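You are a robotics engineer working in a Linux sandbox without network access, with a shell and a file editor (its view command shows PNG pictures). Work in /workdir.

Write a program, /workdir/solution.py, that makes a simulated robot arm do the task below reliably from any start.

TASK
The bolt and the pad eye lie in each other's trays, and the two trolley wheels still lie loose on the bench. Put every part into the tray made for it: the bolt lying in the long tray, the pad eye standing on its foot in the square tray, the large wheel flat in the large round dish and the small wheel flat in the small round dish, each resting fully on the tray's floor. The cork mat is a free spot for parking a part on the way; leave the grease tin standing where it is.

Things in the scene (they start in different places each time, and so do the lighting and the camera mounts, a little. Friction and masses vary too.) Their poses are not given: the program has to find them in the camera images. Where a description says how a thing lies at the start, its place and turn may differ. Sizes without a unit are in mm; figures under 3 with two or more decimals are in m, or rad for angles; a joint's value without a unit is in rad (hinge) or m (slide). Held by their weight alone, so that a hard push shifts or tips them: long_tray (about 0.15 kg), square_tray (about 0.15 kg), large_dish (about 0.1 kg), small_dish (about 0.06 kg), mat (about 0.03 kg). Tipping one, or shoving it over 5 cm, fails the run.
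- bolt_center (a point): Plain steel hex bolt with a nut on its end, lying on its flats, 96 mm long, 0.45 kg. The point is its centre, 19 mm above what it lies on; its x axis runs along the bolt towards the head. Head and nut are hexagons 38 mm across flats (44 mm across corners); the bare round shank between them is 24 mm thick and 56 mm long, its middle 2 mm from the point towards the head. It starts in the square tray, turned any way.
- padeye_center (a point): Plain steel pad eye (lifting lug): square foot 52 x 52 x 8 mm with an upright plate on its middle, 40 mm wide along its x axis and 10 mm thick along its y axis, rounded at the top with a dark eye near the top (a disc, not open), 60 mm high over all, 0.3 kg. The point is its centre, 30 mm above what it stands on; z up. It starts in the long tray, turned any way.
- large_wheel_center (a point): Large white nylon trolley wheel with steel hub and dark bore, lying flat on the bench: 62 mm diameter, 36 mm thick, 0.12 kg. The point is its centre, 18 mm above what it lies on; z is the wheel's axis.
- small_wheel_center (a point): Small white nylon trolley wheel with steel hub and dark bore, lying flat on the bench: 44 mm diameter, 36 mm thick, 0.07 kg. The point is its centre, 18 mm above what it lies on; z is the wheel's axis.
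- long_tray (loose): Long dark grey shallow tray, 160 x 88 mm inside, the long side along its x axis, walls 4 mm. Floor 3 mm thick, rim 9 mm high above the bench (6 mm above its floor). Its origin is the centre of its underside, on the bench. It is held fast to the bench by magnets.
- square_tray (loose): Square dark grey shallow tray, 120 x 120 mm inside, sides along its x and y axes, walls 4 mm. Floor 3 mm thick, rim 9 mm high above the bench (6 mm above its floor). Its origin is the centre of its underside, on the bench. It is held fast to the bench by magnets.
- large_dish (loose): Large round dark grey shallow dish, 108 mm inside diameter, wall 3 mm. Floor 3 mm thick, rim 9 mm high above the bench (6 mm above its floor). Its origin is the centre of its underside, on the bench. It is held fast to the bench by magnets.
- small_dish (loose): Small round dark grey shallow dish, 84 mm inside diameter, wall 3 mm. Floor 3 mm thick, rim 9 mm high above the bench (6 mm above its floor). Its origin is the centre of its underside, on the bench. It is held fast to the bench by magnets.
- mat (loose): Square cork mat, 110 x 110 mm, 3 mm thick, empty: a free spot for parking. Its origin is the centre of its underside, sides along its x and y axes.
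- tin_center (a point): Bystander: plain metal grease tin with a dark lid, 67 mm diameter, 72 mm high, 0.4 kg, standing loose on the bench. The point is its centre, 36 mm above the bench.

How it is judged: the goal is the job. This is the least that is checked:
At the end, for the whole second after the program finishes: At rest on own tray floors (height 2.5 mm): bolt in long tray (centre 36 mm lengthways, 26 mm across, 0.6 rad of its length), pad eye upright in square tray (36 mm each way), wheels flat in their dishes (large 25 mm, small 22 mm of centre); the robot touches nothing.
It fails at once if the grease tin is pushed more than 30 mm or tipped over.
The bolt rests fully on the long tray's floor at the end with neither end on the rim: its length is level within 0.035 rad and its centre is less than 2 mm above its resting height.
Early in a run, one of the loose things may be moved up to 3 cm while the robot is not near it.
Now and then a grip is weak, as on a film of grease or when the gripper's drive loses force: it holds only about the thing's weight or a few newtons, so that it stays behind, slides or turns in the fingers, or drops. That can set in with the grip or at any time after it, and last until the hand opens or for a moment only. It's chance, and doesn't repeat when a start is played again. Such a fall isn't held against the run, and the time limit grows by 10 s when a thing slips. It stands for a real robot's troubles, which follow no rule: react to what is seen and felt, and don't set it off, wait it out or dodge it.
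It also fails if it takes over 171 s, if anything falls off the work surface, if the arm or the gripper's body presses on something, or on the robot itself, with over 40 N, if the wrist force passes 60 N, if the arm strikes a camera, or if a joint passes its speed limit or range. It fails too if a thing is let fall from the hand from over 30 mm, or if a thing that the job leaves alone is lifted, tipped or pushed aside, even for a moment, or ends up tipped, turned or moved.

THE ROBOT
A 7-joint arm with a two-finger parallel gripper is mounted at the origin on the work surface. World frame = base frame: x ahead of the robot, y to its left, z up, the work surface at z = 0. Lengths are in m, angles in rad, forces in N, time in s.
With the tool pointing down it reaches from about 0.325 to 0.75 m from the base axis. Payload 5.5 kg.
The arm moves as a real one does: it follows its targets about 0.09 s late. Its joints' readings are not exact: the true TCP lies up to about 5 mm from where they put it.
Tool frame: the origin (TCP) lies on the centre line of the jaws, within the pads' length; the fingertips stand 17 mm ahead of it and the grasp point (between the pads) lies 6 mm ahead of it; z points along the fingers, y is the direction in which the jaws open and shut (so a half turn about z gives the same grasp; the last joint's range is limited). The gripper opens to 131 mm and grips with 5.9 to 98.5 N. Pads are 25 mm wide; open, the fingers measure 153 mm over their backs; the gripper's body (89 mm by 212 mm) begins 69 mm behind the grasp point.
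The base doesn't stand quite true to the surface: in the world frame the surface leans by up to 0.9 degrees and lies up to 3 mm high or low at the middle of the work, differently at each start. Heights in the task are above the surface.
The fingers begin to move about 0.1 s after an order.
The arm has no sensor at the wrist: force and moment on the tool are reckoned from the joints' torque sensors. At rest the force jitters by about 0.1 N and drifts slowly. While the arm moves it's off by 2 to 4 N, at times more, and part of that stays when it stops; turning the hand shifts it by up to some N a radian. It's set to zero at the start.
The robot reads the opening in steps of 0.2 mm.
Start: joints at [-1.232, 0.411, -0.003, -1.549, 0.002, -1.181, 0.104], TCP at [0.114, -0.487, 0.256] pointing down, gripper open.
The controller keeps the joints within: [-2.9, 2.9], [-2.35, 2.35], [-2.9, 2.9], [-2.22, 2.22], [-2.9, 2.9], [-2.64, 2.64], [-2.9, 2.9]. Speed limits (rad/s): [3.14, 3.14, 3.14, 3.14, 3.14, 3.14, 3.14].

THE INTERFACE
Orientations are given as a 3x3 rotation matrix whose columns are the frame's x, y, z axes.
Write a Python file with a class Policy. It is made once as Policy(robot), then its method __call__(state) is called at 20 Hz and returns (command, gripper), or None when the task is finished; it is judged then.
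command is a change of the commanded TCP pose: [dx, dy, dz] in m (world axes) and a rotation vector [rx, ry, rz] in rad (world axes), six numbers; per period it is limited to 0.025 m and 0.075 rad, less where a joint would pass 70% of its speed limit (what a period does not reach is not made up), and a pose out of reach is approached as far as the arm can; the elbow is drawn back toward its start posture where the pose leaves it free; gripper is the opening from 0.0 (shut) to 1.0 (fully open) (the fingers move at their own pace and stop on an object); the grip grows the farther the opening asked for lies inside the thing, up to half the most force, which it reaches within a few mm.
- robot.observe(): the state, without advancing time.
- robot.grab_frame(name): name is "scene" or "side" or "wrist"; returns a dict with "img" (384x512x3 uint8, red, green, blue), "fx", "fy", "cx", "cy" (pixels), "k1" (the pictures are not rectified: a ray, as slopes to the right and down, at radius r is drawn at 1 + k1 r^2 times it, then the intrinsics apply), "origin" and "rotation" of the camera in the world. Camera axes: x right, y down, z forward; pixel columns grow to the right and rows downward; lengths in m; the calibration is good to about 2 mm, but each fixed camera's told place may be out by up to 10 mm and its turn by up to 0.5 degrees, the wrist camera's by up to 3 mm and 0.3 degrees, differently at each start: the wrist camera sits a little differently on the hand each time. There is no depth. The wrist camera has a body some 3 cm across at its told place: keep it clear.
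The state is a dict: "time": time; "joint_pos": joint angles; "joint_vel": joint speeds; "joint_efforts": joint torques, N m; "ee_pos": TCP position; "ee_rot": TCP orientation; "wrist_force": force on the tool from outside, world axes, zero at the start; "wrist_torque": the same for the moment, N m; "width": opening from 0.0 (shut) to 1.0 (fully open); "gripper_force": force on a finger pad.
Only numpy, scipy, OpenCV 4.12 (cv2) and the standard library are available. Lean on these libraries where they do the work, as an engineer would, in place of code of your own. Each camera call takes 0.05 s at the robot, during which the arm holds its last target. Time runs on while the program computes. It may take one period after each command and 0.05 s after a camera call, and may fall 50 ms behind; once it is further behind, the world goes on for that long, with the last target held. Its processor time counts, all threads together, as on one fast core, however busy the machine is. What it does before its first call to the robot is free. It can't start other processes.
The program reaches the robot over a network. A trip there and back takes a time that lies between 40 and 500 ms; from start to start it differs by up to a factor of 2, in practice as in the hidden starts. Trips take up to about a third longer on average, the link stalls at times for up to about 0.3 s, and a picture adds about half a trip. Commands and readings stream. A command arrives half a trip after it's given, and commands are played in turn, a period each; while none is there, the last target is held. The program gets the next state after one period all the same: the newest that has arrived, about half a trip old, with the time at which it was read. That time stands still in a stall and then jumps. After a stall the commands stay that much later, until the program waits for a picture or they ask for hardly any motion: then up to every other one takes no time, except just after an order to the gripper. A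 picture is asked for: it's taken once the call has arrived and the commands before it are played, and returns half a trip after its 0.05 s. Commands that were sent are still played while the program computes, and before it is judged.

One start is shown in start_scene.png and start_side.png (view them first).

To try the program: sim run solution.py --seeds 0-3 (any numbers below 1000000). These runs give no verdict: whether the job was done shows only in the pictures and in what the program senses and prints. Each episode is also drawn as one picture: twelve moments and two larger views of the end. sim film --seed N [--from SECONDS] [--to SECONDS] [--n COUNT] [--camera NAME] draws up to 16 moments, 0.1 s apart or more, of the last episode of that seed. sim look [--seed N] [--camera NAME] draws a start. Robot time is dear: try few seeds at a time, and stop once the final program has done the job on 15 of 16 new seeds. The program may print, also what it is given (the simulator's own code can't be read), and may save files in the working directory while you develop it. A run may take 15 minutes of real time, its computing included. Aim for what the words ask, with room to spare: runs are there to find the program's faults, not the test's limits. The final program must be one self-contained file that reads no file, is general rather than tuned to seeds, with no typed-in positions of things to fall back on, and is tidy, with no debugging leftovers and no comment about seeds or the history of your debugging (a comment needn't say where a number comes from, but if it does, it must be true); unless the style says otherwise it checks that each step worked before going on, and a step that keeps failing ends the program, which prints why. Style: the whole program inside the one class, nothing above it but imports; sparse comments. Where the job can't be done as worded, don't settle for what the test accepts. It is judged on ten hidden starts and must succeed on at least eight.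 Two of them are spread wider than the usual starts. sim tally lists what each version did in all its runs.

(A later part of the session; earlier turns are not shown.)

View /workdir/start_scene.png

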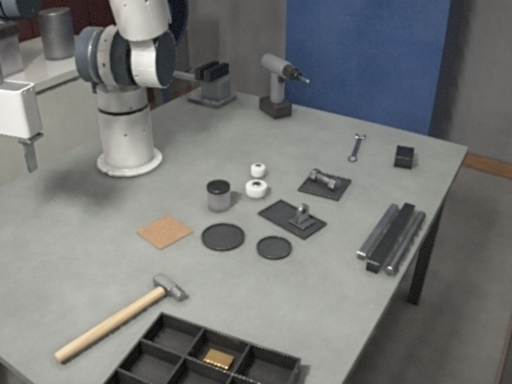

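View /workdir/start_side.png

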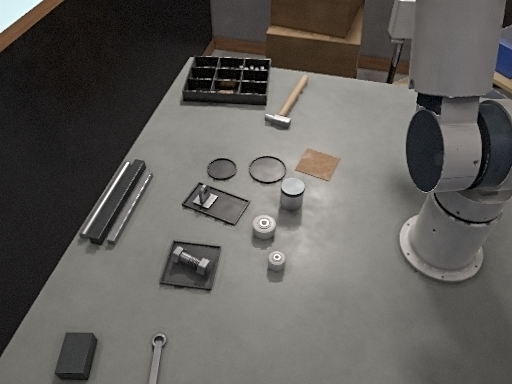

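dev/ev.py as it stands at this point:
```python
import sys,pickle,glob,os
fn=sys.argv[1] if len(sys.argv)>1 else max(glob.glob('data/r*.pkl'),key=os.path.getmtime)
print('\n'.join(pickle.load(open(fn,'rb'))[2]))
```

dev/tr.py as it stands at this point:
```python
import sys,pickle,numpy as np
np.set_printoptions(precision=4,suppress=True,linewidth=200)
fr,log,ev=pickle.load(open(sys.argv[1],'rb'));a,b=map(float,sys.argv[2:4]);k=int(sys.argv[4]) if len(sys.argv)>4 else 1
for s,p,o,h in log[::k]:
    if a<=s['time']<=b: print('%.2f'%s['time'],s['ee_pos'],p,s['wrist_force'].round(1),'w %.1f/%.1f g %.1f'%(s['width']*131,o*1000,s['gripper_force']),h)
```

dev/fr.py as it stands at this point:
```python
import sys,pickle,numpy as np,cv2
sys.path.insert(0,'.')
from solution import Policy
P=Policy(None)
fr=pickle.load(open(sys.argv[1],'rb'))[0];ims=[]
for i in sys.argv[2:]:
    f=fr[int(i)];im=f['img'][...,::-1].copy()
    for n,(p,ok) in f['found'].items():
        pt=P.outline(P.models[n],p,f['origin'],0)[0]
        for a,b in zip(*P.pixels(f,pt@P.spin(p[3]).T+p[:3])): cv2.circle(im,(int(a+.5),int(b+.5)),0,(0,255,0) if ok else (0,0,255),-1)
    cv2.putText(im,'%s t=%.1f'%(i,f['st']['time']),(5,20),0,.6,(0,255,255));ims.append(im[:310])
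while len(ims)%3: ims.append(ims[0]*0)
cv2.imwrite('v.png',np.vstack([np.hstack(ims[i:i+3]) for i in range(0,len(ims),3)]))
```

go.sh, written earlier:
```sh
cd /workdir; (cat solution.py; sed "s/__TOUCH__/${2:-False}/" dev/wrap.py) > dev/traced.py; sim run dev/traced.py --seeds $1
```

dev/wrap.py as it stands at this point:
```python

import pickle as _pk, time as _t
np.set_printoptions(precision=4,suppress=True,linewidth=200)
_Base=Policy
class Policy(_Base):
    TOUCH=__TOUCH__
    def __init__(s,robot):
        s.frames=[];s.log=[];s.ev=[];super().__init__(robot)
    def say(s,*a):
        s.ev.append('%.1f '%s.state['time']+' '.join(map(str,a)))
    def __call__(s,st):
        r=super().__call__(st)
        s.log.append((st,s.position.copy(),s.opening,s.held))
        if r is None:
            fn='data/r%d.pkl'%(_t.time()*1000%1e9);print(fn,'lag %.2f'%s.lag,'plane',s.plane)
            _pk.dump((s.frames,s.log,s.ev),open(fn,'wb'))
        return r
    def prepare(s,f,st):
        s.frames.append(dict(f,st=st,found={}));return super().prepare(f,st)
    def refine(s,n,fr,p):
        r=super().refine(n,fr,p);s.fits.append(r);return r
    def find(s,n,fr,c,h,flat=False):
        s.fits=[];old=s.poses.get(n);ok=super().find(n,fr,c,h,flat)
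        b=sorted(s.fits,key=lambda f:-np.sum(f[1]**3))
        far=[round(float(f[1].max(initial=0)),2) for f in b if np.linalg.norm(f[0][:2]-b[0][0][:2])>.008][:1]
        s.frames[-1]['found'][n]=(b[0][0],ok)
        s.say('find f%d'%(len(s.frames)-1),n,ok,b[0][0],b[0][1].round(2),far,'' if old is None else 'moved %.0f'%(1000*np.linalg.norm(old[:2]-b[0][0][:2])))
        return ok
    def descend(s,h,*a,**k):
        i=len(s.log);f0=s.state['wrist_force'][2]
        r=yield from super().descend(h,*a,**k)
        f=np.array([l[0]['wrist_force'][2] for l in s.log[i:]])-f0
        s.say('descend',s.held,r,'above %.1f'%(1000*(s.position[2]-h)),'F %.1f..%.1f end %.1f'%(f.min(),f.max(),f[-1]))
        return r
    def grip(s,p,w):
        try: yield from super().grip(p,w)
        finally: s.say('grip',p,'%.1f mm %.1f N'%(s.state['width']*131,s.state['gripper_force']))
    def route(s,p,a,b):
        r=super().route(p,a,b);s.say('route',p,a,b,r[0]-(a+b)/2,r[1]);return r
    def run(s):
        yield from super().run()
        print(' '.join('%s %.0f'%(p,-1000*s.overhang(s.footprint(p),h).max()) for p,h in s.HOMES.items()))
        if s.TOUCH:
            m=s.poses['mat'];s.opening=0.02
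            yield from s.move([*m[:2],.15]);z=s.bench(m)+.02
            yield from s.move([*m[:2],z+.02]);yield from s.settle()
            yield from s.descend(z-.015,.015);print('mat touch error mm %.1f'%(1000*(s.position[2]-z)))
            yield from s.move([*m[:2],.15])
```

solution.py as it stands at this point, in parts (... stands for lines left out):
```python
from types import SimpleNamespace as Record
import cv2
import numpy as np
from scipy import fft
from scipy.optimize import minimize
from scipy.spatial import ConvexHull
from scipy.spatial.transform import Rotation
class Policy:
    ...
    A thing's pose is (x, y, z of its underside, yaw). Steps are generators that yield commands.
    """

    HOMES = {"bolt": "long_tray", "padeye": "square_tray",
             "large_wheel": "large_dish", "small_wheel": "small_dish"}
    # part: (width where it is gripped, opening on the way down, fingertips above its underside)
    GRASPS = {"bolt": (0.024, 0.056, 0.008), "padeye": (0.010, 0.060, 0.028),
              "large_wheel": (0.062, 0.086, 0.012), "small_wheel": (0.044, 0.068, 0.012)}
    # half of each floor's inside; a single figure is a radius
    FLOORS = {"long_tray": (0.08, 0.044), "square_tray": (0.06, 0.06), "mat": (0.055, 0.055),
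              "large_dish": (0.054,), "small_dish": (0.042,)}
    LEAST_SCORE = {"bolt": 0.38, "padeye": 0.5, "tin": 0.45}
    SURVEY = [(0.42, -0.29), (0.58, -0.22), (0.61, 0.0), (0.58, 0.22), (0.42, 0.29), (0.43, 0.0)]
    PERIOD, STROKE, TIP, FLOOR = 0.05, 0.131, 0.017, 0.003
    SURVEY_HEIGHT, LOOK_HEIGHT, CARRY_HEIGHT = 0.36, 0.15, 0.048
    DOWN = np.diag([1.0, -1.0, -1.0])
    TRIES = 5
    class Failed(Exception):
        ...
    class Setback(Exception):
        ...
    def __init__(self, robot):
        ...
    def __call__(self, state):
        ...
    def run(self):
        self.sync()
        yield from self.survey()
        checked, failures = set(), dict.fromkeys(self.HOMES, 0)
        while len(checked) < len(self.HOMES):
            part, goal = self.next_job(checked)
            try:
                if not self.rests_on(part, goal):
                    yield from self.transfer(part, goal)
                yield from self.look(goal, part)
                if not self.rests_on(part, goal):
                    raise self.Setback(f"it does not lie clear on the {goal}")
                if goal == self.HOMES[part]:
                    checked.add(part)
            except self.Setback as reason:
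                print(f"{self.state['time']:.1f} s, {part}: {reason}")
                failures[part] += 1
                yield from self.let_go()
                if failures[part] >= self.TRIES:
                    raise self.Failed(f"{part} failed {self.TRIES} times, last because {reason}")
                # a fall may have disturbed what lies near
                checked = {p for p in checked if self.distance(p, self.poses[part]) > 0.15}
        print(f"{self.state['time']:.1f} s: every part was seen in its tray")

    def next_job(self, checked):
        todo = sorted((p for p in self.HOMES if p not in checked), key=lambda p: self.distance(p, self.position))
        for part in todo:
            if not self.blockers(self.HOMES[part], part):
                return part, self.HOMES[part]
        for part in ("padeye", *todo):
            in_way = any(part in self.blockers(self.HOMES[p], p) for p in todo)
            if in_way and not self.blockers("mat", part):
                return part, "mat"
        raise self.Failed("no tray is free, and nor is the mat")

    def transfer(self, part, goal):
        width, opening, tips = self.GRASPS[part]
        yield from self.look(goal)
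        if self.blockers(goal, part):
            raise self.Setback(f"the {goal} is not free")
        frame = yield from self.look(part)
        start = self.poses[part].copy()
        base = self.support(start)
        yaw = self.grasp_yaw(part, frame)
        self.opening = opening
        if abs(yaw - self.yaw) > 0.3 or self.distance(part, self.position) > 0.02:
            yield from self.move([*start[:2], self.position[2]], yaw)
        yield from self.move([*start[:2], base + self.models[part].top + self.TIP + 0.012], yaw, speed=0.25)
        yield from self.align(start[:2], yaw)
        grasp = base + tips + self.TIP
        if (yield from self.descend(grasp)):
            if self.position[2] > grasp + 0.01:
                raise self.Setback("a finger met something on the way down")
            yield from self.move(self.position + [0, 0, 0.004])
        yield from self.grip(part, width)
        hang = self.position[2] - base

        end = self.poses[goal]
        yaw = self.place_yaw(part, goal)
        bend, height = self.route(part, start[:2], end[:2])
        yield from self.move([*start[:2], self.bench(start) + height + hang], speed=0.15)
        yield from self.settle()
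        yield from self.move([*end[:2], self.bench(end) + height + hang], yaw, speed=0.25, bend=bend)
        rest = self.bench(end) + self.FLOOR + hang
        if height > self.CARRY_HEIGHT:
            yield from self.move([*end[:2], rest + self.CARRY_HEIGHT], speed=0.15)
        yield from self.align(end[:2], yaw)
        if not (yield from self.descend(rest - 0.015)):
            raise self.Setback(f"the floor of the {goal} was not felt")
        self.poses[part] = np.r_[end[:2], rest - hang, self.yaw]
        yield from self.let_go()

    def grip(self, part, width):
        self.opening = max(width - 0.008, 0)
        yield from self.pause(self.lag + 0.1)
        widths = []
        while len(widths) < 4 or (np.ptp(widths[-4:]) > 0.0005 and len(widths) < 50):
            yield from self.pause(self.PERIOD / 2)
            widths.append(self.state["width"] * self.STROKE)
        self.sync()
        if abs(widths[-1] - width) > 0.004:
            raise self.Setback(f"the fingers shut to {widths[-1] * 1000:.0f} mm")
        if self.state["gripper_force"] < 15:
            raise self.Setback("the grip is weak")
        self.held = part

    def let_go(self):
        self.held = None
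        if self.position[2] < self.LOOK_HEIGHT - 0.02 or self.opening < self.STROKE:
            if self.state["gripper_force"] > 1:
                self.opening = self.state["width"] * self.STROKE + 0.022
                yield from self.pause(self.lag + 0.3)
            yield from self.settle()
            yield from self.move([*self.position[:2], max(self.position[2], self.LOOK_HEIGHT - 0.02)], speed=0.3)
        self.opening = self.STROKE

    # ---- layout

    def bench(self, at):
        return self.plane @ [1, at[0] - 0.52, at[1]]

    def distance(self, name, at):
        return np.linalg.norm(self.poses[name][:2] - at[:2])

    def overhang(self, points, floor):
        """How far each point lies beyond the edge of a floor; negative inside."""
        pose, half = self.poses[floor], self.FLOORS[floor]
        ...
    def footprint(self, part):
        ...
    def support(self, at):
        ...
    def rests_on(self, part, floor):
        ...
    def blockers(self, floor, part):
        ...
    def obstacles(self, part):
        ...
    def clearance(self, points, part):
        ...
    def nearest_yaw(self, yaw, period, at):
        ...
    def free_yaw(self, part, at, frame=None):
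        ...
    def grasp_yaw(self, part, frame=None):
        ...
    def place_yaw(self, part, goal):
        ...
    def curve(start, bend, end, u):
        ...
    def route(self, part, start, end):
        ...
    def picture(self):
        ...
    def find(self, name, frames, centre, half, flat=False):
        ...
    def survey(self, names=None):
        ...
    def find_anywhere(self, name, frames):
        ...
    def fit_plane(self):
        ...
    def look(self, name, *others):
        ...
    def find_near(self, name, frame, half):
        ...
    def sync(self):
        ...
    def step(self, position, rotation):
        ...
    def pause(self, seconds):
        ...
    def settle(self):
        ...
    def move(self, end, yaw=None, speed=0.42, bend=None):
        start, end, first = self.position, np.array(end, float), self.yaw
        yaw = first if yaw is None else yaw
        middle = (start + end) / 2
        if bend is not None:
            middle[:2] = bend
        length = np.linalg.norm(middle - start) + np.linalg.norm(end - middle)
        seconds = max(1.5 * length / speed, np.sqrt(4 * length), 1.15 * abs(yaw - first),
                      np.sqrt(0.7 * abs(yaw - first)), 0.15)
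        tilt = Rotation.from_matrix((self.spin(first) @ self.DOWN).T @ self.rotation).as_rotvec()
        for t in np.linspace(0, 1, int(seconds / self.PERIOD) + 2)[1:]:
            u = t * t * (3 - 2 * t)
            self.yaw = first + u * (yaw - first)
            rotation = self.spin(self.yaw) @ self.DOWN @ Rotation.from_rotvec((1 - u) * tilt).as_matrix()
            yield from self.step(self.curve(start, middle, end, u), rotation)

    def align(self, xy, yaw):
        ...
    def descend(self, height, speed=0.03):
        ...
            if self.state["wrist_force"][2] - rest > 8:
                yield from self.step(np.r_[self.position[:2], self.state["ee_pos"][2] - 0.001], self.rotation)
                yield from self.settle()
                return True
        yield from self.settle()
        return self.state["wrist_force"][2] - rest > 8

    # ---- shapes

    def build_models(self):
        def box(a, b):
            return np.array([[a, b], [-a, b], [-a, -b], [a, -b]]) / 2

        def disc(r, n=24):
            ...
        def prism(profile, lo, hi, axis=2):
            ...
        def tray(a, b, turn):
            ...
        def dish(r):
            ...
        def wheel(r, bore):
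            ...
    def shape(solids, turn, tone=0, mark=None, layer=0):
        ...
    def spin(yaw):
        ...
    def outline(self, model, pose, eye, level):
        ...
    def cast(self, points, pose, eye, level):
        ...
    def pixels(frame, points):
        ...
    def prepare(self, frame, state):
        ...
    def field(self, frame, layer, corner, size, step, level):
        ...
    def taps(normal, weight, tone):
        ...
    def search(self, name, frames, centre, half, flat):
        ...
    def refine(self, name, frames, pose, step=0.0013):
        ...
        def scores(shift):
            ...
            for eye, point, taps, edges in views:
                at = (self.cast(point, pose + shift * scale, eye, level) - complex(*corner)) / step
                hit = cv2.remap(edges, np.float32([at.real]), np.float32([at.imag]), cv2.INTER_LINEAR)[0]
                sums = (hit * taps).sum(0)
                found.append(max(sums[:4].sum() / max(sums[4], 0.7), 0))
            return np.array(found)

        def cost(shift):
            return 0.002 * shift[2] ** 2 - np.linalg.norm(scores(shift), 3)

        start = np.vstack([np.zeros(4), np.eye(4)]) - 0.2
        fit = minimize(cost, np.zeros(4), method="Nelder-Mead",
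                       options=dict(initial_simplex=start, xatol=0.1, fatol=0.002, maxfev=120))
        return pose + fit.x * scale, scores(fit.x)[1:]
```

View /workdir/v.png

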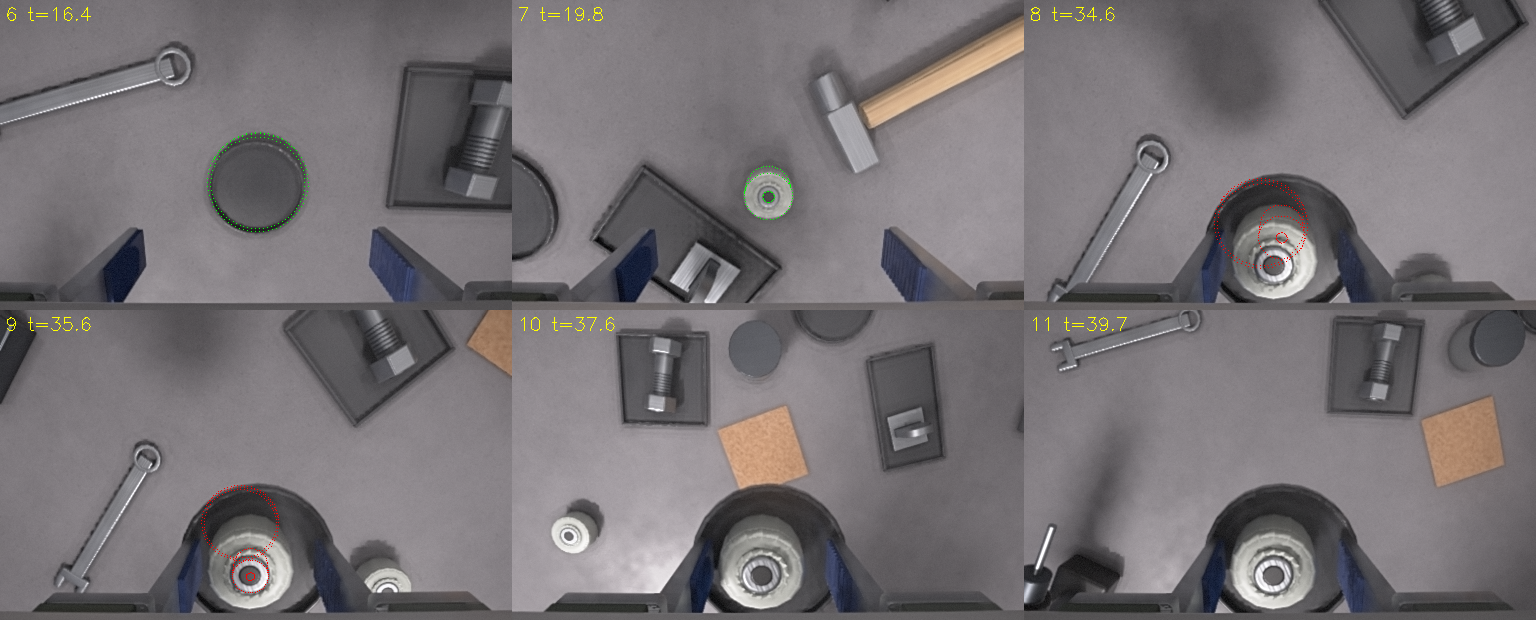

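```bash
cd /workdir; python3 - <<'E'
s=open('solution.py').read()
def rep(a,b):
    global s
    assert s.count(a)==1,(s.count(a),a)
    s=s.replace(a,b)
def between(a,b,new):
    global s
    i=s.index(a);j=s.index(b,i)
    s=s[:i]+new+s[j:]
rep('(0.062, 0.086, 0.012), "small_wheel": (0.044, 0.068, 0.012)','(0.062, 0.086, 0.015), "small_wheel": (0.044, 0.068, 0.015)')
between('        yield from self.move([*start[:2], base + self.models','        yield from self.grip(','''        yield from self.move([*start[:2], base + self.models[part].top + self.TIP + 0.006], yaw, speed=0.25)
        yield from self.align()
        grasp = base + tips + self.TIP
        if (yield from self.descend(grasp)):
            if self.position[2] > grasp + 0.008:
                raise self.Setback("a finger met something on the way down")
            yield from self.move(self.position + [0, 0, 0.003])
''')
rep('''        yield from self.align(end[:2], yaw)
        if not (yield from self.descend(rest - 0.015)):''','''        yield from self.align()
        if not (yield from self.descend(rest - 0.015, gently=rest + 0.005)):''')
rep('''        self.sync()
        if abs(widths''','''        if abs(widths''')
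between('    def let_go','    # ---- layout','''    def let_go(self):
        self.held = None
        if self.opening < self.STROKE:
            if self.state["gripper_force"] > 1:
                self.opening = self.state["width"] * self.STROKE + 0.012
                yield from self.pause(self.lag + 0.15)
            for _ in range(20):
                if self.state["gripper_force"] < 1:
                    break
                yield from self.pause(0.1)
            else:
                raise self.Failed("the fingers do not come free")
            yield from self.move([*self.position[:2], max(self.position[2], self.LOOK_HEIGHT)], speed=0.3)
        self.opening = self.STROKE

''')
rep('''        yield from self.settle()
        asked =''','''        yield from self.settle()
        for _ in range(20):
            if self.state["width"] > 0.96:
                break
            yield from self.pause(self.PERIOD)
        asked =''')
rep('''                break
        self.sync()

''','''                break

''')
between('        length = np.linalg.norm(middle','    def align','''        path = self.curve(start, middle, end, np.linspace(0, 1, 40)[:, None])
        run = np.r_[0, np.cumsum(np.linalg.norm(np.diff(path, axis=0), axis=1) + 1e-9)]
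        cruise = max(run[-1] / speed, abs(yaw - first) / 1.3)
        ramp = min(0.45, 0.1 + max(np.sqrt(run[-1]), 0.5 * np.sqrt(abs(yaw - first))))
        pace = np.convolve(*(np.ones(int(t / self.PERIOD) + 1) for t in (cruise, ramp)))
        tilt = Rotation.from_matrix((self.spin(first) @ self.DOWN).T @ self.rotation).as_rotvec()
        for u in np.cumsum(pace) / pace.sum():
            self.yaw = first + u * (yaw - first)
            rotation = self.spin(self.yaw) @ self.DOWN @ Rotation.from_rotvec((1 - u) * tilt).as_matrix()
            yield from self.step(np.array([np.interp(u * run[-1], run, c) for c in path.T]), rotation)

''')
between('    def align','    # ---- shapes','''    def align(self):
        """Makes sure that the hand has arrived, making up any motion that was lost."""
        goal, yaw = self.position, self.yaw
        for _ in range(3):
            yield from self.settle()
            if np.linalg.norm(self.state["ee_pos"] - goal) < 0.004:
                return
            self.sync()
            yield from self.move(goal, yaw)
        raise self.Setback("the hand can't get there")

    def descend(self, height, gently=-1.0):
        """Goes straight down to height, or until something pushes back; says whether it did.

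        The arm is stiff and its readings are late, so the command never leads it by much.
        """
        rest = self.state["wrist_force"][2]
        for _ in range(200):
            actual = self.state["ee_pos"][2]
            if self.state["wrist_force"][2] - rest > 7:
                yield from self.step(np.r_[self.position[:2], actual + 0.001], self.rotation)
                for _ in range(8):
                    yield from self.pause(self.lag)
                    if self.state["wrist_force"][2] - rest < 10:
                        break
                    yield from self.step(self.position + [0, 0, 0.001], self.rotation)
                return True
            if actual < height + 0.0015:
                return False
            lead = 0.0055 if self.position[2] > gently else 0.0035
            drop = np.clip(self.position[2] - max(actual - lead, height), 0, lead / 4)
            yield from self.step(self.position - [0, 0, drop], self.rotation)
        raise self.Setback("the hand does not go down")

''')
rep("        def cost(shift):\n            return 0.002 * shift","        def cost(shift):\n            return (0.002 if len(frames) > 1 else 0.02) * shift")
rep("key=lambda p: self.distance(p, self.position))","\n                      key=lambda p: self.distance(self.HOMES[p], self.position))")
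rep("checked), \n","checked),\n")
open('solution.py','w').write(s)
E
sed -i 's/s.descend(z-.015,.015)/s.descend(z-.015,1)/; s/(s.position\[2\]-z)/(s.position[2]-z-.001)/' dev/wrap.py
time bash dev/go.sh 1 True; python3 dev/ev.py | tail -n +11
```

```text
seed 1: ran (127.32 s, 3.08 s of it while the program computed)
  peaks (forces smoothed over 0.04 s; joint_speed as a share of its limit): {'wrist_N': 44.34, 'joint_speed': 0.3}
  printed:
    41.3 s, small_wheel: it slipped from the fingers
    69.3 s, padeye: it slipped from the fingers
    120.8 s: every part was seen in its tray
    bolt 18 padeye 25 large_wheel 21 small_wheel 18
    mat touch error mm 6.8
    data/r213807443.pkl lag 0.24 plane [-0.0016  0.0014  0.0032]
seed 1 drawn, picture: /workdir/pics/film_9_1.png
1 run
16.4 find f6 large_dish True [ 0.663  -0.0968  0.0003  0.    ] [0.76] [0.53] moved 3
16.4 find f6 tin False [ 0.6138 -0.0039 -0.0019  0.    ] [0.22] [0.18] moved 37
18.9 find f7 large_wheel True [ 0.3276  0.3124 -0.0009  0.    ] [0.95] [0.2] moved 3
21.2 descend None False above 0.0 F -1.1..0.9 end 0.3
21.7 grip large_wheel 61.4 mm 49.2 N
21.7 route large_wheel [0.3276 0.3124] [ 0.663  -0.0968] [-0.06 -0.3 ] 0.048
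29.7 descend large_wheel True above 17.0 F -0.5..23.4 end 7.9
31.6 find f8 large_dish True [ 0.6634 -0.0972  0.0007  0.    ] [0.77] [0.32] moved 1
31.6 find f8 large_wheel True [ 0.6647 -0.0947  0.0015  0.    ] [0.97] [0.27] moved 3
31.6 find f8 tin False [ 0.6227 -0.005  -0.0016  0.    ] [0.25] [0.17] moved 46
33.9 find f9 small_dish True [0.5192 0.3428 0.0015 0.    ] [0.8] [0.56] moved 5
36.7 find f10 small_wheel True [ 0.5125 -0.315  -0.0029  0.    ] [0.93] [0.25] moved 2
40.0 descend None False above 0.0 F -0.6..0.6 end 0.3
40.6 grip small_wheel 43.2 mm 49.2 N
40.6 route small_wheel [ 0.5125 -0.315 ] [0.5192 0.3428] [0. 0.] 0.12
44.4 find f11 small_dish True [0.5213 0.3426 0.0014 0.    ] [0.82] [0.59] moved 2
47.0 find f12 small_wheel True [ 0.514  -0.314  -0.0026  0.    ] [0.94] [0.21] moved 3
49.3 descend None False above 0.0 F -0.8..0.6 end -0.3
49.9 grip small_wheel 43.2 mm 49.2 N
49.9 route small_wheel [ 0.514 -0.314] [0.5213 0.3426] [0. 0.] 0.12
59.7 descend small_wheel True above 16.9 F -0.6..24.9 end 7.0
61.6 find f13 small_dish True [0.5197 0.3407 0.0011 0.    ] [0.81] [0.6] moved 2
61.6 find f13 small_wheel True [0.5223 0.3418 0.0025 0.    ] [0.97] [0.27] moved 1
63.4 find f14 mat True [ 0.4527  0.0067 -0.0012  0.3386] [0.89] [0.48] moved 5
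63.4 find f14 tin True [0.5866 0.0162 0.0002 0.    ] [0.73] [0.21] moved 5
65.1 find f15 padeye True [ 0.4861 -0.21    0.0009  1.8758] [0.77] [0.36] moved 7
68.1 descend None False above 0.0 F -0.6..0.6 end -0.1
68.7 grip padeye 9.8 mm 49.2 N
68.7 route padeye [ 0.4861 -0.21  ] [0.4527 0.0067] [0. 0.] 0.048
71.4 find f16 mat True [ 0.4544  0.0062 -0.0007  0.3377] [0.89] [0.48] moved 2
71.4 find f16 tin True [ 0.5901  0.0167 -0.0017  0.    ] [0.63] [0.19] moved 4
73.1 find f17 padeye True [ 0.4866 -0.2098  0.0006  1.8789] [0.78] [0.34] moved 1
76.1 descend None False above 0.0 F -0.2..1.5 end 0.7
76.7 grip padeye 9.8 mm 49.2 N
76.7 route padeye [ 0.4866 -0.2098] [0.4544 0.0062] [0. 0.] 0.048
82.9 descend padeye True above 17.7 F -0.1..31.4 end 11.2
85.1 find f18 mat True [ 0.4541  0.0059 -0.0004  0.3378] [0.89] [0.48] moved 0
85.1 find f18 padeye True [0.4556 0.0075 0.0007 1.8527] [0.67] [0.29] moved 2
85.1 find f18 tin True [ 0.59    0.0166 -0.0016  0.    ] [0.64] [0.19] moved 0
86.7 find f19 long_tray True [ 0.516  -0.2126 -0.0022  0.2348] [0.79] [0.55] moved 9
90.1 find f20 bolt True [0.5609 0.1472 0.0008 2.9844] [0.5] [0.29] moved 2
90.1 find f20 tin True [ 0.587   0.0146 -0.0018  0.    ] [0.63] [0.16] moved 4
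92.7 descend None False above 0.0 F -0.6..0.5 end -0.6
93.3 grip bolt 23.2 mm 49.2 N
93.3 route bolt [0.5609 0.1472] [ 0.516  -0.2126] [0. 0.] 0.12
101.6 descend bolt True above 22.3 F -1.4..32.5 end 3.7
103.6 find f21 long_tray True [ 0.511  -0.2068 -0.0006  0.237 ] [0.77] [0.56] moved 8
103.6 find f21 bolt True [ 0.513  -0.2102  0.0013  0.2464] [0.52] [0.26] moved 4
105.5 find f22 square_tray True [ 0.5587  0.1486 -0.0005 -0.0315] [0.83] [0.69] moved 4
105.5 find f22 tin True [ 0.586   0.0141 -0.0015  0.    ] [0.66] [0.29] moved 1
109.1 find f23 padeye True [0.4554 0.0072 0.0003 1.8467] [0.7] [0.3] moved 0
109.1 find f23 tin True [ 0.5904  0.0165 -0.0017  0.    ] [0.66] [0.19] moved 5
111.8 descend None False above 0.0 F -0.2..1.9 end 0.1
112.4 grip padeye 9.8 mm 49.2 N
112.4 route padeye [0.4554 0.0072] [0.5587 0.1486] [-0.03  0.  ] 0.048
118.5 descend padeye True above 16.9 F -0.6..29.1 end 4.8
120.8 find f24 square_tray True [ 0.5631  0.1485 -0.0007 -0.0331] [0.88] [0.51] moved 4
120.8 find f24 padeye True [0.5604 0.1484 0.0018 1.8025] [0.74] [0.34] moved 2
120.8 find f24 tin True [ 0.5911  0.0159 -0.0017  0.    ] [0.57] [] moved 1
125.2 descend None True above 22.8 F -0.9..46.5 end 6.3

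real	1m28.891s
user	0m0.025s
sys	0m0.004s
```

View /workdir/pics/film_9_1.png

```bash
cd /workdir; f=data/r213807443.pkl; python3 dev/tr.py $f 40.4 41.5; echo; python3 dev/tr.py $f 68.6 69.5; echo;python3 dev/tr.py $f 100.6 102.4; echo; python3 dev/tr.py $f 124.2 125.3;  python3 dev/fr.py $f 6 19 20 21 22 24
```

View /workdir/v.png

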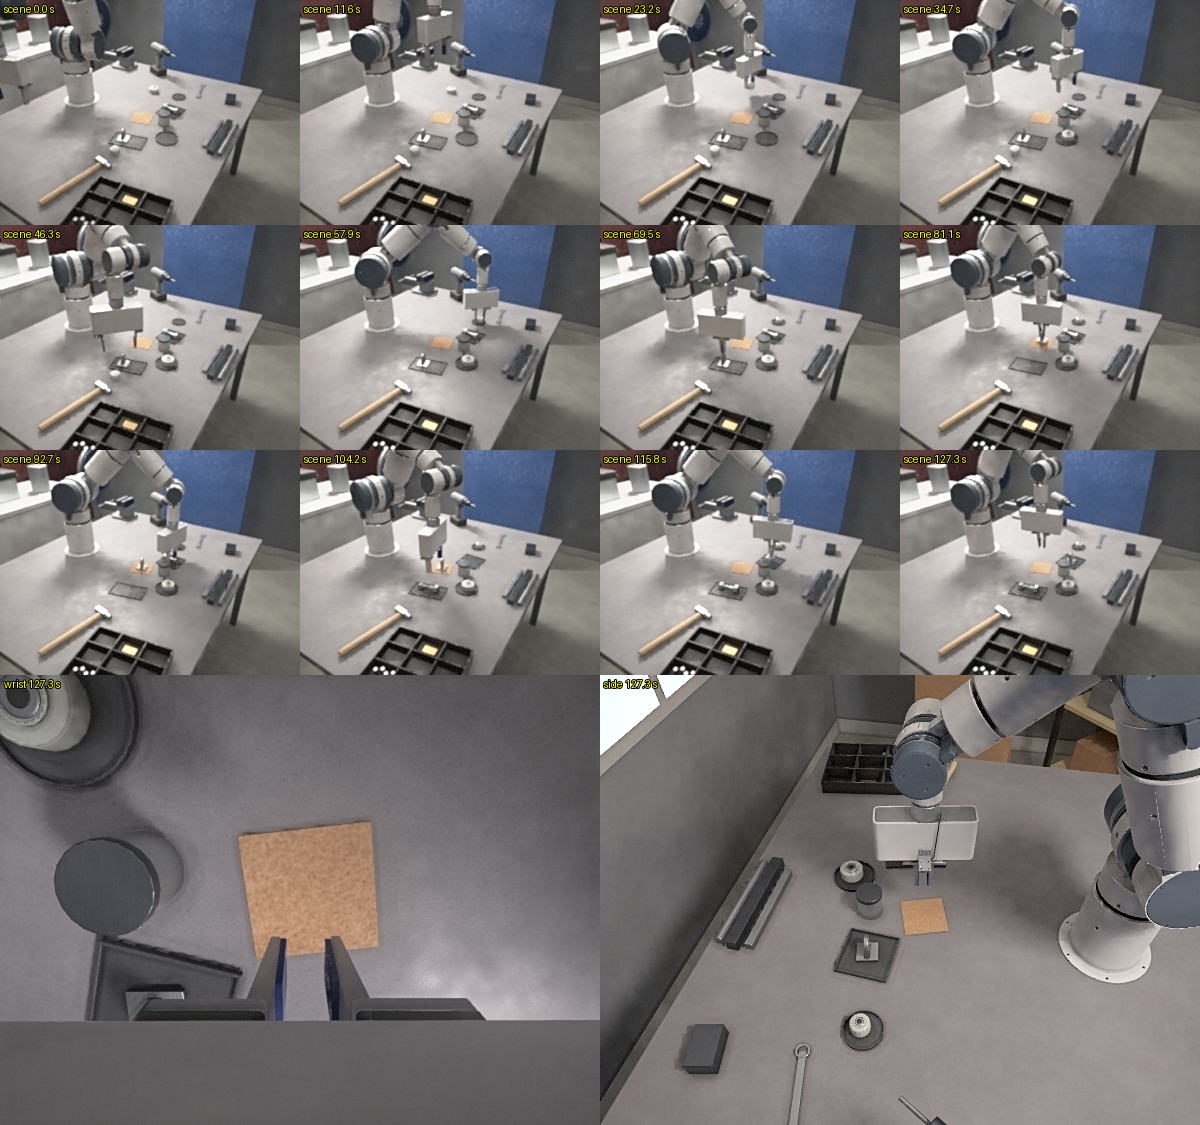

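```text
40.42 [ 0.5123 -0.3152  0.0301] [ 0.5125 -0.315   0.0294] [1.8 4.1 0.3] w 43.2/36.0 g 49.3 None
40.48 [ 0.5123 -0.3152  0.0301] [ 0.5125 -0.315   0.0294] [1.9 4.1 2.6] w 43.2/36.0 g 49.2 None
40.52 [ 0.5123 -0.3152  0.0301] [ 0.5125 -0.315   0.0294] [1.9 4.5 3.6] w 43.2/36.0 g 49.2 None
40.58 [ 0.5123 -0.3152  0.0301] [ 0.5125 -0.315   0.0302] [1.8 4.6 4.8] w 43.2/36.0 g 49.2 small_wheel
40.62 [ 0.5122 -0.3152  0.0299] [ 0.5125 -0.315   0.0318] [2.4 3.7 1.6] w 43.6/36.0 g 11.6 small_wheel
40.67 [ 0.512  -0.315   0.0296] [ 0.5125 -0.315   0.0341] [2.  3.9 0.6] w 43.8/36.0 g 2.5 small_wheel
40.73 [ 0.5119 -0.3148  0.0296] [ 0.5125 -0.315   0.0372] [ 1.9  3.9 -0. ] w 43.8/36.0 g 1.9 small_wheel
40.77 [ 0.5121 -0.3149  0.03  ] [ 0.5125 -0.315   0.0412] [ 1.9  4.  -0.1] w 43.8/36.0 g 1.8 small_wheel
40.83 [ 0.5124 -0.3151  0.0305] [ 0.5125 -0.315   0.0459] [ 2.2  4.1 -0. ] w 43.8/36.0 g 1.8 small_wheel
40.88 [ 0.5127 -0.3153  0.0311] [ 0.5125 -0.315   0.0514] [ 2.   4.2 -0.2] w 43.8/36.0 g 1.8 small_wheel
40.92 [ 0.5133 -0.3155  0.0324] [ 0.5125 -0.315   0.0576] [ 2.8  3.7 -0.3] w 43.8/36.0 g 1.8 small_wheel
40.98 [ 0.5132 -0.3154  0.0345] [ 0.5125 -0.315   0.0647] [ 3.3  3.5 -0.4] w 43.8/36.0 g 1.8 small_wheel
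41.02 [ 0.5124 -0.315   0.0373] [ 0.5125 -0.315   0.0718] [ 2.7  3.8 -0.5] w 43.8/36.0 g 1.8 small_wheel
41.08 [ 0.5117 -0.3146  0.0409] [ 0.5125 -0.315   0.0788] [ 2.6  3.9 -0.4] w 43.8/36.0 g 1.8 small_wheel
41.12 [ 0.5109 -0.3142  0.0452] [ 0.5125 -0.315   0.0859] [ 3.   3.7 -0.5] w 43.8/36.0 g 1.8 small_wheel
41.17 [ 0.5104 -0.3141  0.0503] [ 0.5125 -0.315   0.0929] [ 2.6  3.7 -0.7] w 43.8/36.0 g 1.8 small_wheel
41.23 [ 0.5108 -0.3144  0.0567] [ 0.5125 -0.315   0.1   ] [ 2.5  3.6 -0.1] w 41.2/36.0 g 0.0 small_wheel
41.27 [ 0.5115 -0.3149  0.064 ] [ 0.5125 -0.315   0.1018] [2.6 4.  0.6] w 37.8/36.0 g 0.0 None
41.33 [ 0.5121 -0.3153  0.0717] [ 0.5125 -0.315   0.1053] [2.  3.9 0.4] w 36.6/36.0 g 0.0 None
41.38 [ 0.5125 -0.3155  0.0791] [ 0.5125 -0.315   0.1107] [1.8 3.  0.9] w 36.3/36.0 g 0.0 None
41.42 [ 0.5126 -0.3156  0.0864] [ 0.5125 -0.315   0.1178] [1.  3.3 0.8] w 36.1/36.0 g 0.0 None
41.48 [ 0.5127 -0.3156  0.0934] [ 0.5125 -0.315   0.125 ] [0.5 3.4 0.8] w 36.1/36.0 g 0.0 None

68.60 [ 0.4846 -0.2101  0.0458] [ 0.4861 -0.21    0.0457] [0.9 1.5 2.8] w 9.8/2.0 g 49.2 None
68.65 [ 0.4846 -0.2101  0.0458] [ 0.4861 -0.21    0.0457] [0.5 1.1 2.4] w 9.8/2.0 g 49.2 None
68.70 [ 0.4847 -0.2101  0.0458] [ 0.4861 -0.21    0.0466] [0.2 1.4 4.2] w 9.8/2.0 g 49.2 padeye
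68.75 [ 0.4847 -0.2101  0.0458] [ 0.4861 -0.21    0.0485] [0.2 1.1 3. ] w 9.8/2.0 g 27.7 padeye
68.80 [ 0.4846 -0.2101  0.0456] [ 0.4861 -0.21    0.0512] [0.7 0.7 1.4] w 10.0/2.0 g 13.7 padeye
68.85 [ 0.4846 -0.21    0.0455] [ 0.4861 -0.21    0.0549] [0.6 0.4 1. ] w 10.0/2.0 g 12.6 padeye
68.90 [ 0.4846 -0.21    0.0455] [ 0.4861 -0.21    0.0595] [0.4 0.4 0.6] w 10.0/2.0 g 12.5 padeye
68.95 [ 0.4845 -0.2098  0.0457] [ 0.4861 -0.21    0.065 ] [ 1.1  0.5 -2.1] w 10.0/2.0 g 12.5 padeye
69.00 [ 0.4841 -0.2094  0.0477] [ 0.4861 -0.21    0.0714] [ 1.6  0.8 -1.7] w 10.0/2.0 g 12.5 padeye
69.05 [ 0.4832 -0.209   0.051 ] [ 0.4861 -0.21    0.0769] [ 1.3  0.3 -1.5] w 10.0/2.0 g 12.5 padeye
69.10 [ 0.4821 -0.2088  0.0553] [ 0.4861 -0.21    0.0815] [ 1.5  0.  -1.3] w 10.0/2.0 g 12.5 padeye
69.15 [ 0.4817 -0.2088  0.0607] [ 0.4861 -0.21    0.0852] [ 0.2  0.  -0.4] w 10.0/2.0 g 12.5 padeye
69.20 [ 0.4822 -0.209   0.0673] [ 0.4861 -0.21    0.0879] [-0.9  0.4 -0.3] w 10.0/2.0 g 12.5 padeye
69.25 [ 0.4836 -0.2095  0.0742] [ 0.4861 -0.21    0.0898] [-0.4  0.7  0.5] w 9.8/2.0 g 12.5 padeye
69.30 [ 0.4848 -0.21    0.0803] [ 0.4861 -0.21    0.0907] [0.5 0.2 0.3] w 9.1/2.0 g 12.2 padeye
69.35 [ 0.4856 -0.2102  0.085 ] [ 0.4861 -0.21    0.0928] [ 0.5 -0.1  1.8] w 4.5/2.0 g 0.0 None
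69.40 [ 0.4856 -0.2103  0.0884] [ 0.4861 -0.21    0.0971] [-0.1 -0.4  1.6] w 2.8/2.0 g 0.0 None
69.44 [ 0.4855 -0.2104  0.0902] [ 0.4861 -0.21    0.1034] [-0.1  0.2  1.6] w 2.5/2.0 g 0.0 None
69.50 [ 0.4851 -0.2104  0.0917] [ 0.4861 -0.21    0.1119] [0.2 0.1 0.9] w 2.1/2.0 g 0.0 None

100.64 [ 0.5164 -0.2129  0.0279] [ 0.516  -0.2126  0.03  ] [ 3.3  9.3 18.2] w 23.2/16.0 g 49.2 bolt
100.69 [ 0.5164 -0.2129  0.0279] [ 0.516  -0.2126  0.031 ] [ 3.5  9.  17.7] w 23.2/16.0 g 49.2 bolt
100.74 [ 0.5164 -0.2129  0.0279] [ 0.516  -0.2126  0.031 ] [ 3.8  8.9 17. ] w 23.2/16.0 g 49.2 bolt
100.79 [ 0.5164 -0.2129  0.0279] [ 0.516  -0.2126  0.031 ] [ 4.1  8.6 16.4] w 23.2/16.0 g 49.2 bolt
100.84 [ 0.5164 -0.2129  0.0279] [ 0.516  -0.2126  0.031 ] [ 4.5  8.4 15.6] w 23.2/16.0 g 49.2 bolt
100.89 [ 0.5164 -0.2129  0.0279] [ 0.516  -0.2126  0.031 ] [ 5.8  7.6 13.9] w 23.2/16.0 g 49.2 bolt
100.94 [ 0.5162 -0.2129  0.0279] [ 0.516  -0.2126  0.031 ] [ 5.7  7.3 14. ] w 23.2/16.0 g 49.2 bolt
100.99 [ 0.516  -0.2128  0.0279] [ 0.516  -0.2126  0.032 ] [ 5.6  7.4 13.6] w 23.2/16.0 g 49.2 bolt
101.04 [ 0.5159 -0.2128  0.0279] [ 0.516  -0.2126  0.032 ] [ 5.6  7.2 13.1] w 23.2/16.0 g 49.2 bolt
101.09 [ 0.5158 -0.2128  0.0279] [ 0.516  -0.2126  0.032 ] [ 5.5  7.2 13. ] w 23.2/16.0 g 49.2 bolt
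101.14 [ 0.5157 -0.2128  0.0279] [ 0.516  -0.2126  0.032 ] [ 5.1  7.  12.1] w 23.2/16.0 g 49.2 bolt
101.19 [ 0.5154 -0.2127  0.028 ] [ 0.516  -0.2126  0.032 ] [5.  6.6 9.2] w 23.2/16.0 g 49.2 bolt
101.23 [ 0.5148 -0.2126  0.028 ] [ 0.516  -0.2126  0.032 ] [4.1 6.9 7.2] w 23.2/16.0 g 49.2 bolt
101.29 [ 0.5146 -0.2125  0.028 ] [ 0.516  -0.2126  0.033 ] [4.3 6.6 6.5] w 23.2/16.0 g 49.2 bolt
101.34 [ 0.5145 -0.2125  0.028 ] [ 0.516  -0.2126  0.033 ] [4.3 6.5 5.9] w 23.2/16.0 g 49.2 bolt
101.39 [ 0.5145 -0.2125  0.028 ] [ 0.516  -0.2126  0.033 ] [4.2 6.6 6. ] w 23.2/16.0 g 49.2 bolt
101.44 [ 0.5144 -0.2124  0.028 ] [ 0.516  -0.2126  0.033 ] [4.5 6.3 5.3] w 23.2/16.0 g 49.2 bolt
101.49 [ 0.5138 -0.2122  0.028 ] [ 0.516  -0.2126  0.033 ] [4.1 6.4 2.9] w 23.2/16.0 g 49.2 bolt
101.54 [ 0.5131 -0.2119  0.028 ] [ 0.516  -0.2126  0.033 ] [ 3.3  6.5 -0.3] w 23.2/16.0 g 49.2 bolt
101.59 [ 0.5124 -0.2115  0.0281] [ 0.516  -0.2126  0.033 ] [ 2.3  7.3 -4. ] w 23.2/35.2 g 49.2 None
101.64 [ 0.5122 -0.2112  0.0285] [ 0.516  -0.2126  0.033 ] [ 2.   7.8 -5.7] w 23.2/35.2 g 49.2 None
101.69 [ 0.5129 -0.2114  0.0292] [ 0.516  -0.2126  0.033 ] [ 1.9  7.1 -5.4] w 23.2/35.2 g 49.2 None
101.74 [ 0.5138 -0.2117  0.0302] [ 0.516  -0.2126  0.033 ] [ 2.2  7.1 -5.2] w 23.2/35.2 g 49.2 None
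101.79 [ 0.5145 -0.212   0.031 ] [ 0.516  -0.2126  0.033 ] [ 1.5  7.3 -5. ] w 23.6/35.2 g 14.9 None
101.84 [ 0.5152 -0.2124  0.0318] [ 0.516  -0.2126  0.033 ] [ 1.3  7.4 -0.9] w 29.5/35.2 g 0.0 None
101.89 [ 0.5157 -0.2127  0.0325] [ 0.516  -0.2126  0.033 ] [ 1.5  7.6 -0.7] w 33.2/35.2 g 0.0 None
101.93 [ 0.5158 -0.2127  0.0327] [ 0.516  -0.2126  0.033 ] [ 1.1  7.7 -1. ] w 34.4/35.2 g 0.0 None
101.98 [ 0.5158 -0.2127  0.0328] [ 0.516  -0.2126  0.0346] [ 1.1  7.8 -1.1] w 34.9/35.2 g 0.0 None
102.04 [ 0.5158 -0.2126  0.0328] [ 0.516  -0.2126  0.0379] [ 1.2  7.9 -1.1] w 35.1/35.2 g 0.0 None
102.09 [ 0.5159 -0.2126  0.0329] [ 0.516  -0.2126  0.0427] [ 1.2  8.  -1.1] w 35.1/35.2 g 0.0 None
102.14 [ 0.5158 -0.2126  0.0329] [ 0.516  -0.2126  0.0492] [ 1.4  7.7 -1.2] w 35.1/35.2 g 0.0 None
102.19 [ 0.5154 -0.2124  0.0334] [ 0.516  -0.2126  0.0574] [ 1.6  7.9 -1.6] w 35.3/35.2 g 0.0 None
102.24 [ 0.5149 -0.2121  0.0355] [ 0.516  -0.2126  0.0671] [ 1.3  7.8 -2. ] w 35.3/35.2 g 0.0 None
102.29 [ 0.5147 -0.2121  0.0394] [ 0.516  -0.2126  0.0785] [ 1.5  8.  -1.7] w 35.3/35.2 g 0.0 None
102.34 [ 0.5149 -0.2122  0.0453] [ 0.516  -0.2126  0.0915] [ 2.   8.  -1.3] w 35.3/35.2 g 0.0 None
102.39 [ 0.5151 -0.2123  0.053 ] [ 0.516  -0.2126  0.1045] [ 2.2  7.9 -0.8] w 35.3/35.2 g 0.0 None

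124.23 [0.4538 0.0059 0.0218] [0.4541 0.0059 0.0232] [-3.5  6.9 38.9] w 20.0/20.0 g 19.0 None
124.28 [0.4538 0.0059 0.0219] [0.4541 0.0059 0.0242] [-2.5  6.8 37. ] w 20.0/20.0 g 18.1 None
124.33 [0.4538 0.0059 0.0219] [0.4541 0.0059 0.0242] [-2.1  6.5 36. ] w 20.0/20.0 g 17.6 None
124.38 [0.4538 0.0059 0.0219] [0.4541 0.0059 0.0242] [-1.7  6.4 35. ] w 20.0/20.0 g 17.1 None
124.43 [0.4538 0.006  0.0219] [0.4541 0.0059 0.0242] [-1.   6.3 33.4] w 20.0/20.0 g 16.4 None
124.48 [0.4538 0.006  0.0219] [0.4541 0.0059 0.0242] [ 0.7  6.  30.8] w 20.0/20.0 g 15.0 None
124.53 [0.4538 0.006  0.022 ] [0.4541 0.0059 0.0242] [ 1.5  5.9 29.1] w 20.0/20.0 g 14.2 None
124.58 [0.4538 0.006  0.022 ] [0.4541 0.0059 0.0252] [ 1.8  5.8 28.1] w 20.0/20.0 g 13.7 None
124.63 [0.4537 0.006  0.022 ] [0.4541 0.0059 0.0252] [ 2.2  5.7 27.3] w 20.0/20.0 g 13.3 None
124.68 [0.4537 0.006  0.022 ] [0.4541 0.0059 0.0252] [ 2.5  5.7 26.5] w 20.0/20.0 g 12.9 None
124.73 [0.4537 0.006  0.022 ] [0.4541 0.0059 0.0252] [ 3.   5.6 25.2] w 20.0/20.0 g 12.3 None
124.78 [0.4537 0.006  0.022 ] [0.4541 0.0059 0.0252] [ 4.5  5.3 22.5] w 20.0/20.0 g 10.9 None
124.83 [0.4537 0.006  0.0221] [0.4541 0.0059 0.0252] [ 4.7  4.9 20.4] w 20.0/20.0 g 9.8 None
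124.88 [0.4537 0.006  0.0221] [0.4541 0.0059 0.0262] [ 5.   4.8 18.9] w 20.0/20.0 g 9.0 None
124.93 [0.4537 0.006  0.0221] [0.4541 0.0059 0.0262] [ 5.1  4.6 17.9] w 20.0/20.0 g 8.6 None
124.98 [0.4537 0.006  0.0221] [0.4541 0.0059 0.0262] [ 5.2  4.4 16.9] w 20.0/20.0 g 8.1 None
125.03 [0.4537 0.006  0.0221] [0.4541 0.0059 0.0262] [ 5.7  4.3 15.2] w 20.0/20.0 g 7.3 None
125.08 [0.453  0.0057 0.0222] [0.4541 0.0059 0.0262] [ 4.3  2.1 10.8] w 20.0/20.0 g 4.9 None
125.13 [0.4518 0.0053 0.0222] [0.4541 0.0059 0.0262] [2.4 1.3 7.8] w 20.0/20.0 g 3.5 None
125.17 [0.4516 0.0052 0.0223] [0.4541 0.0059 0.0282] [2.8 1.4 7. ] w 20.0/20.0 g 3.1 None
125.23 [0.4515 0.0052 0.0223] [0.4541 0.0059 0.0324] [2.8 1.2 6.5] w 20.0/20.0 g 2.9 None
125.28 [0.4515 0.0052 0.0223] [0.4541 0.0059 0.0385] [2.8 1.2 6.3] w 20.0/20.0 g 2.8 None
```

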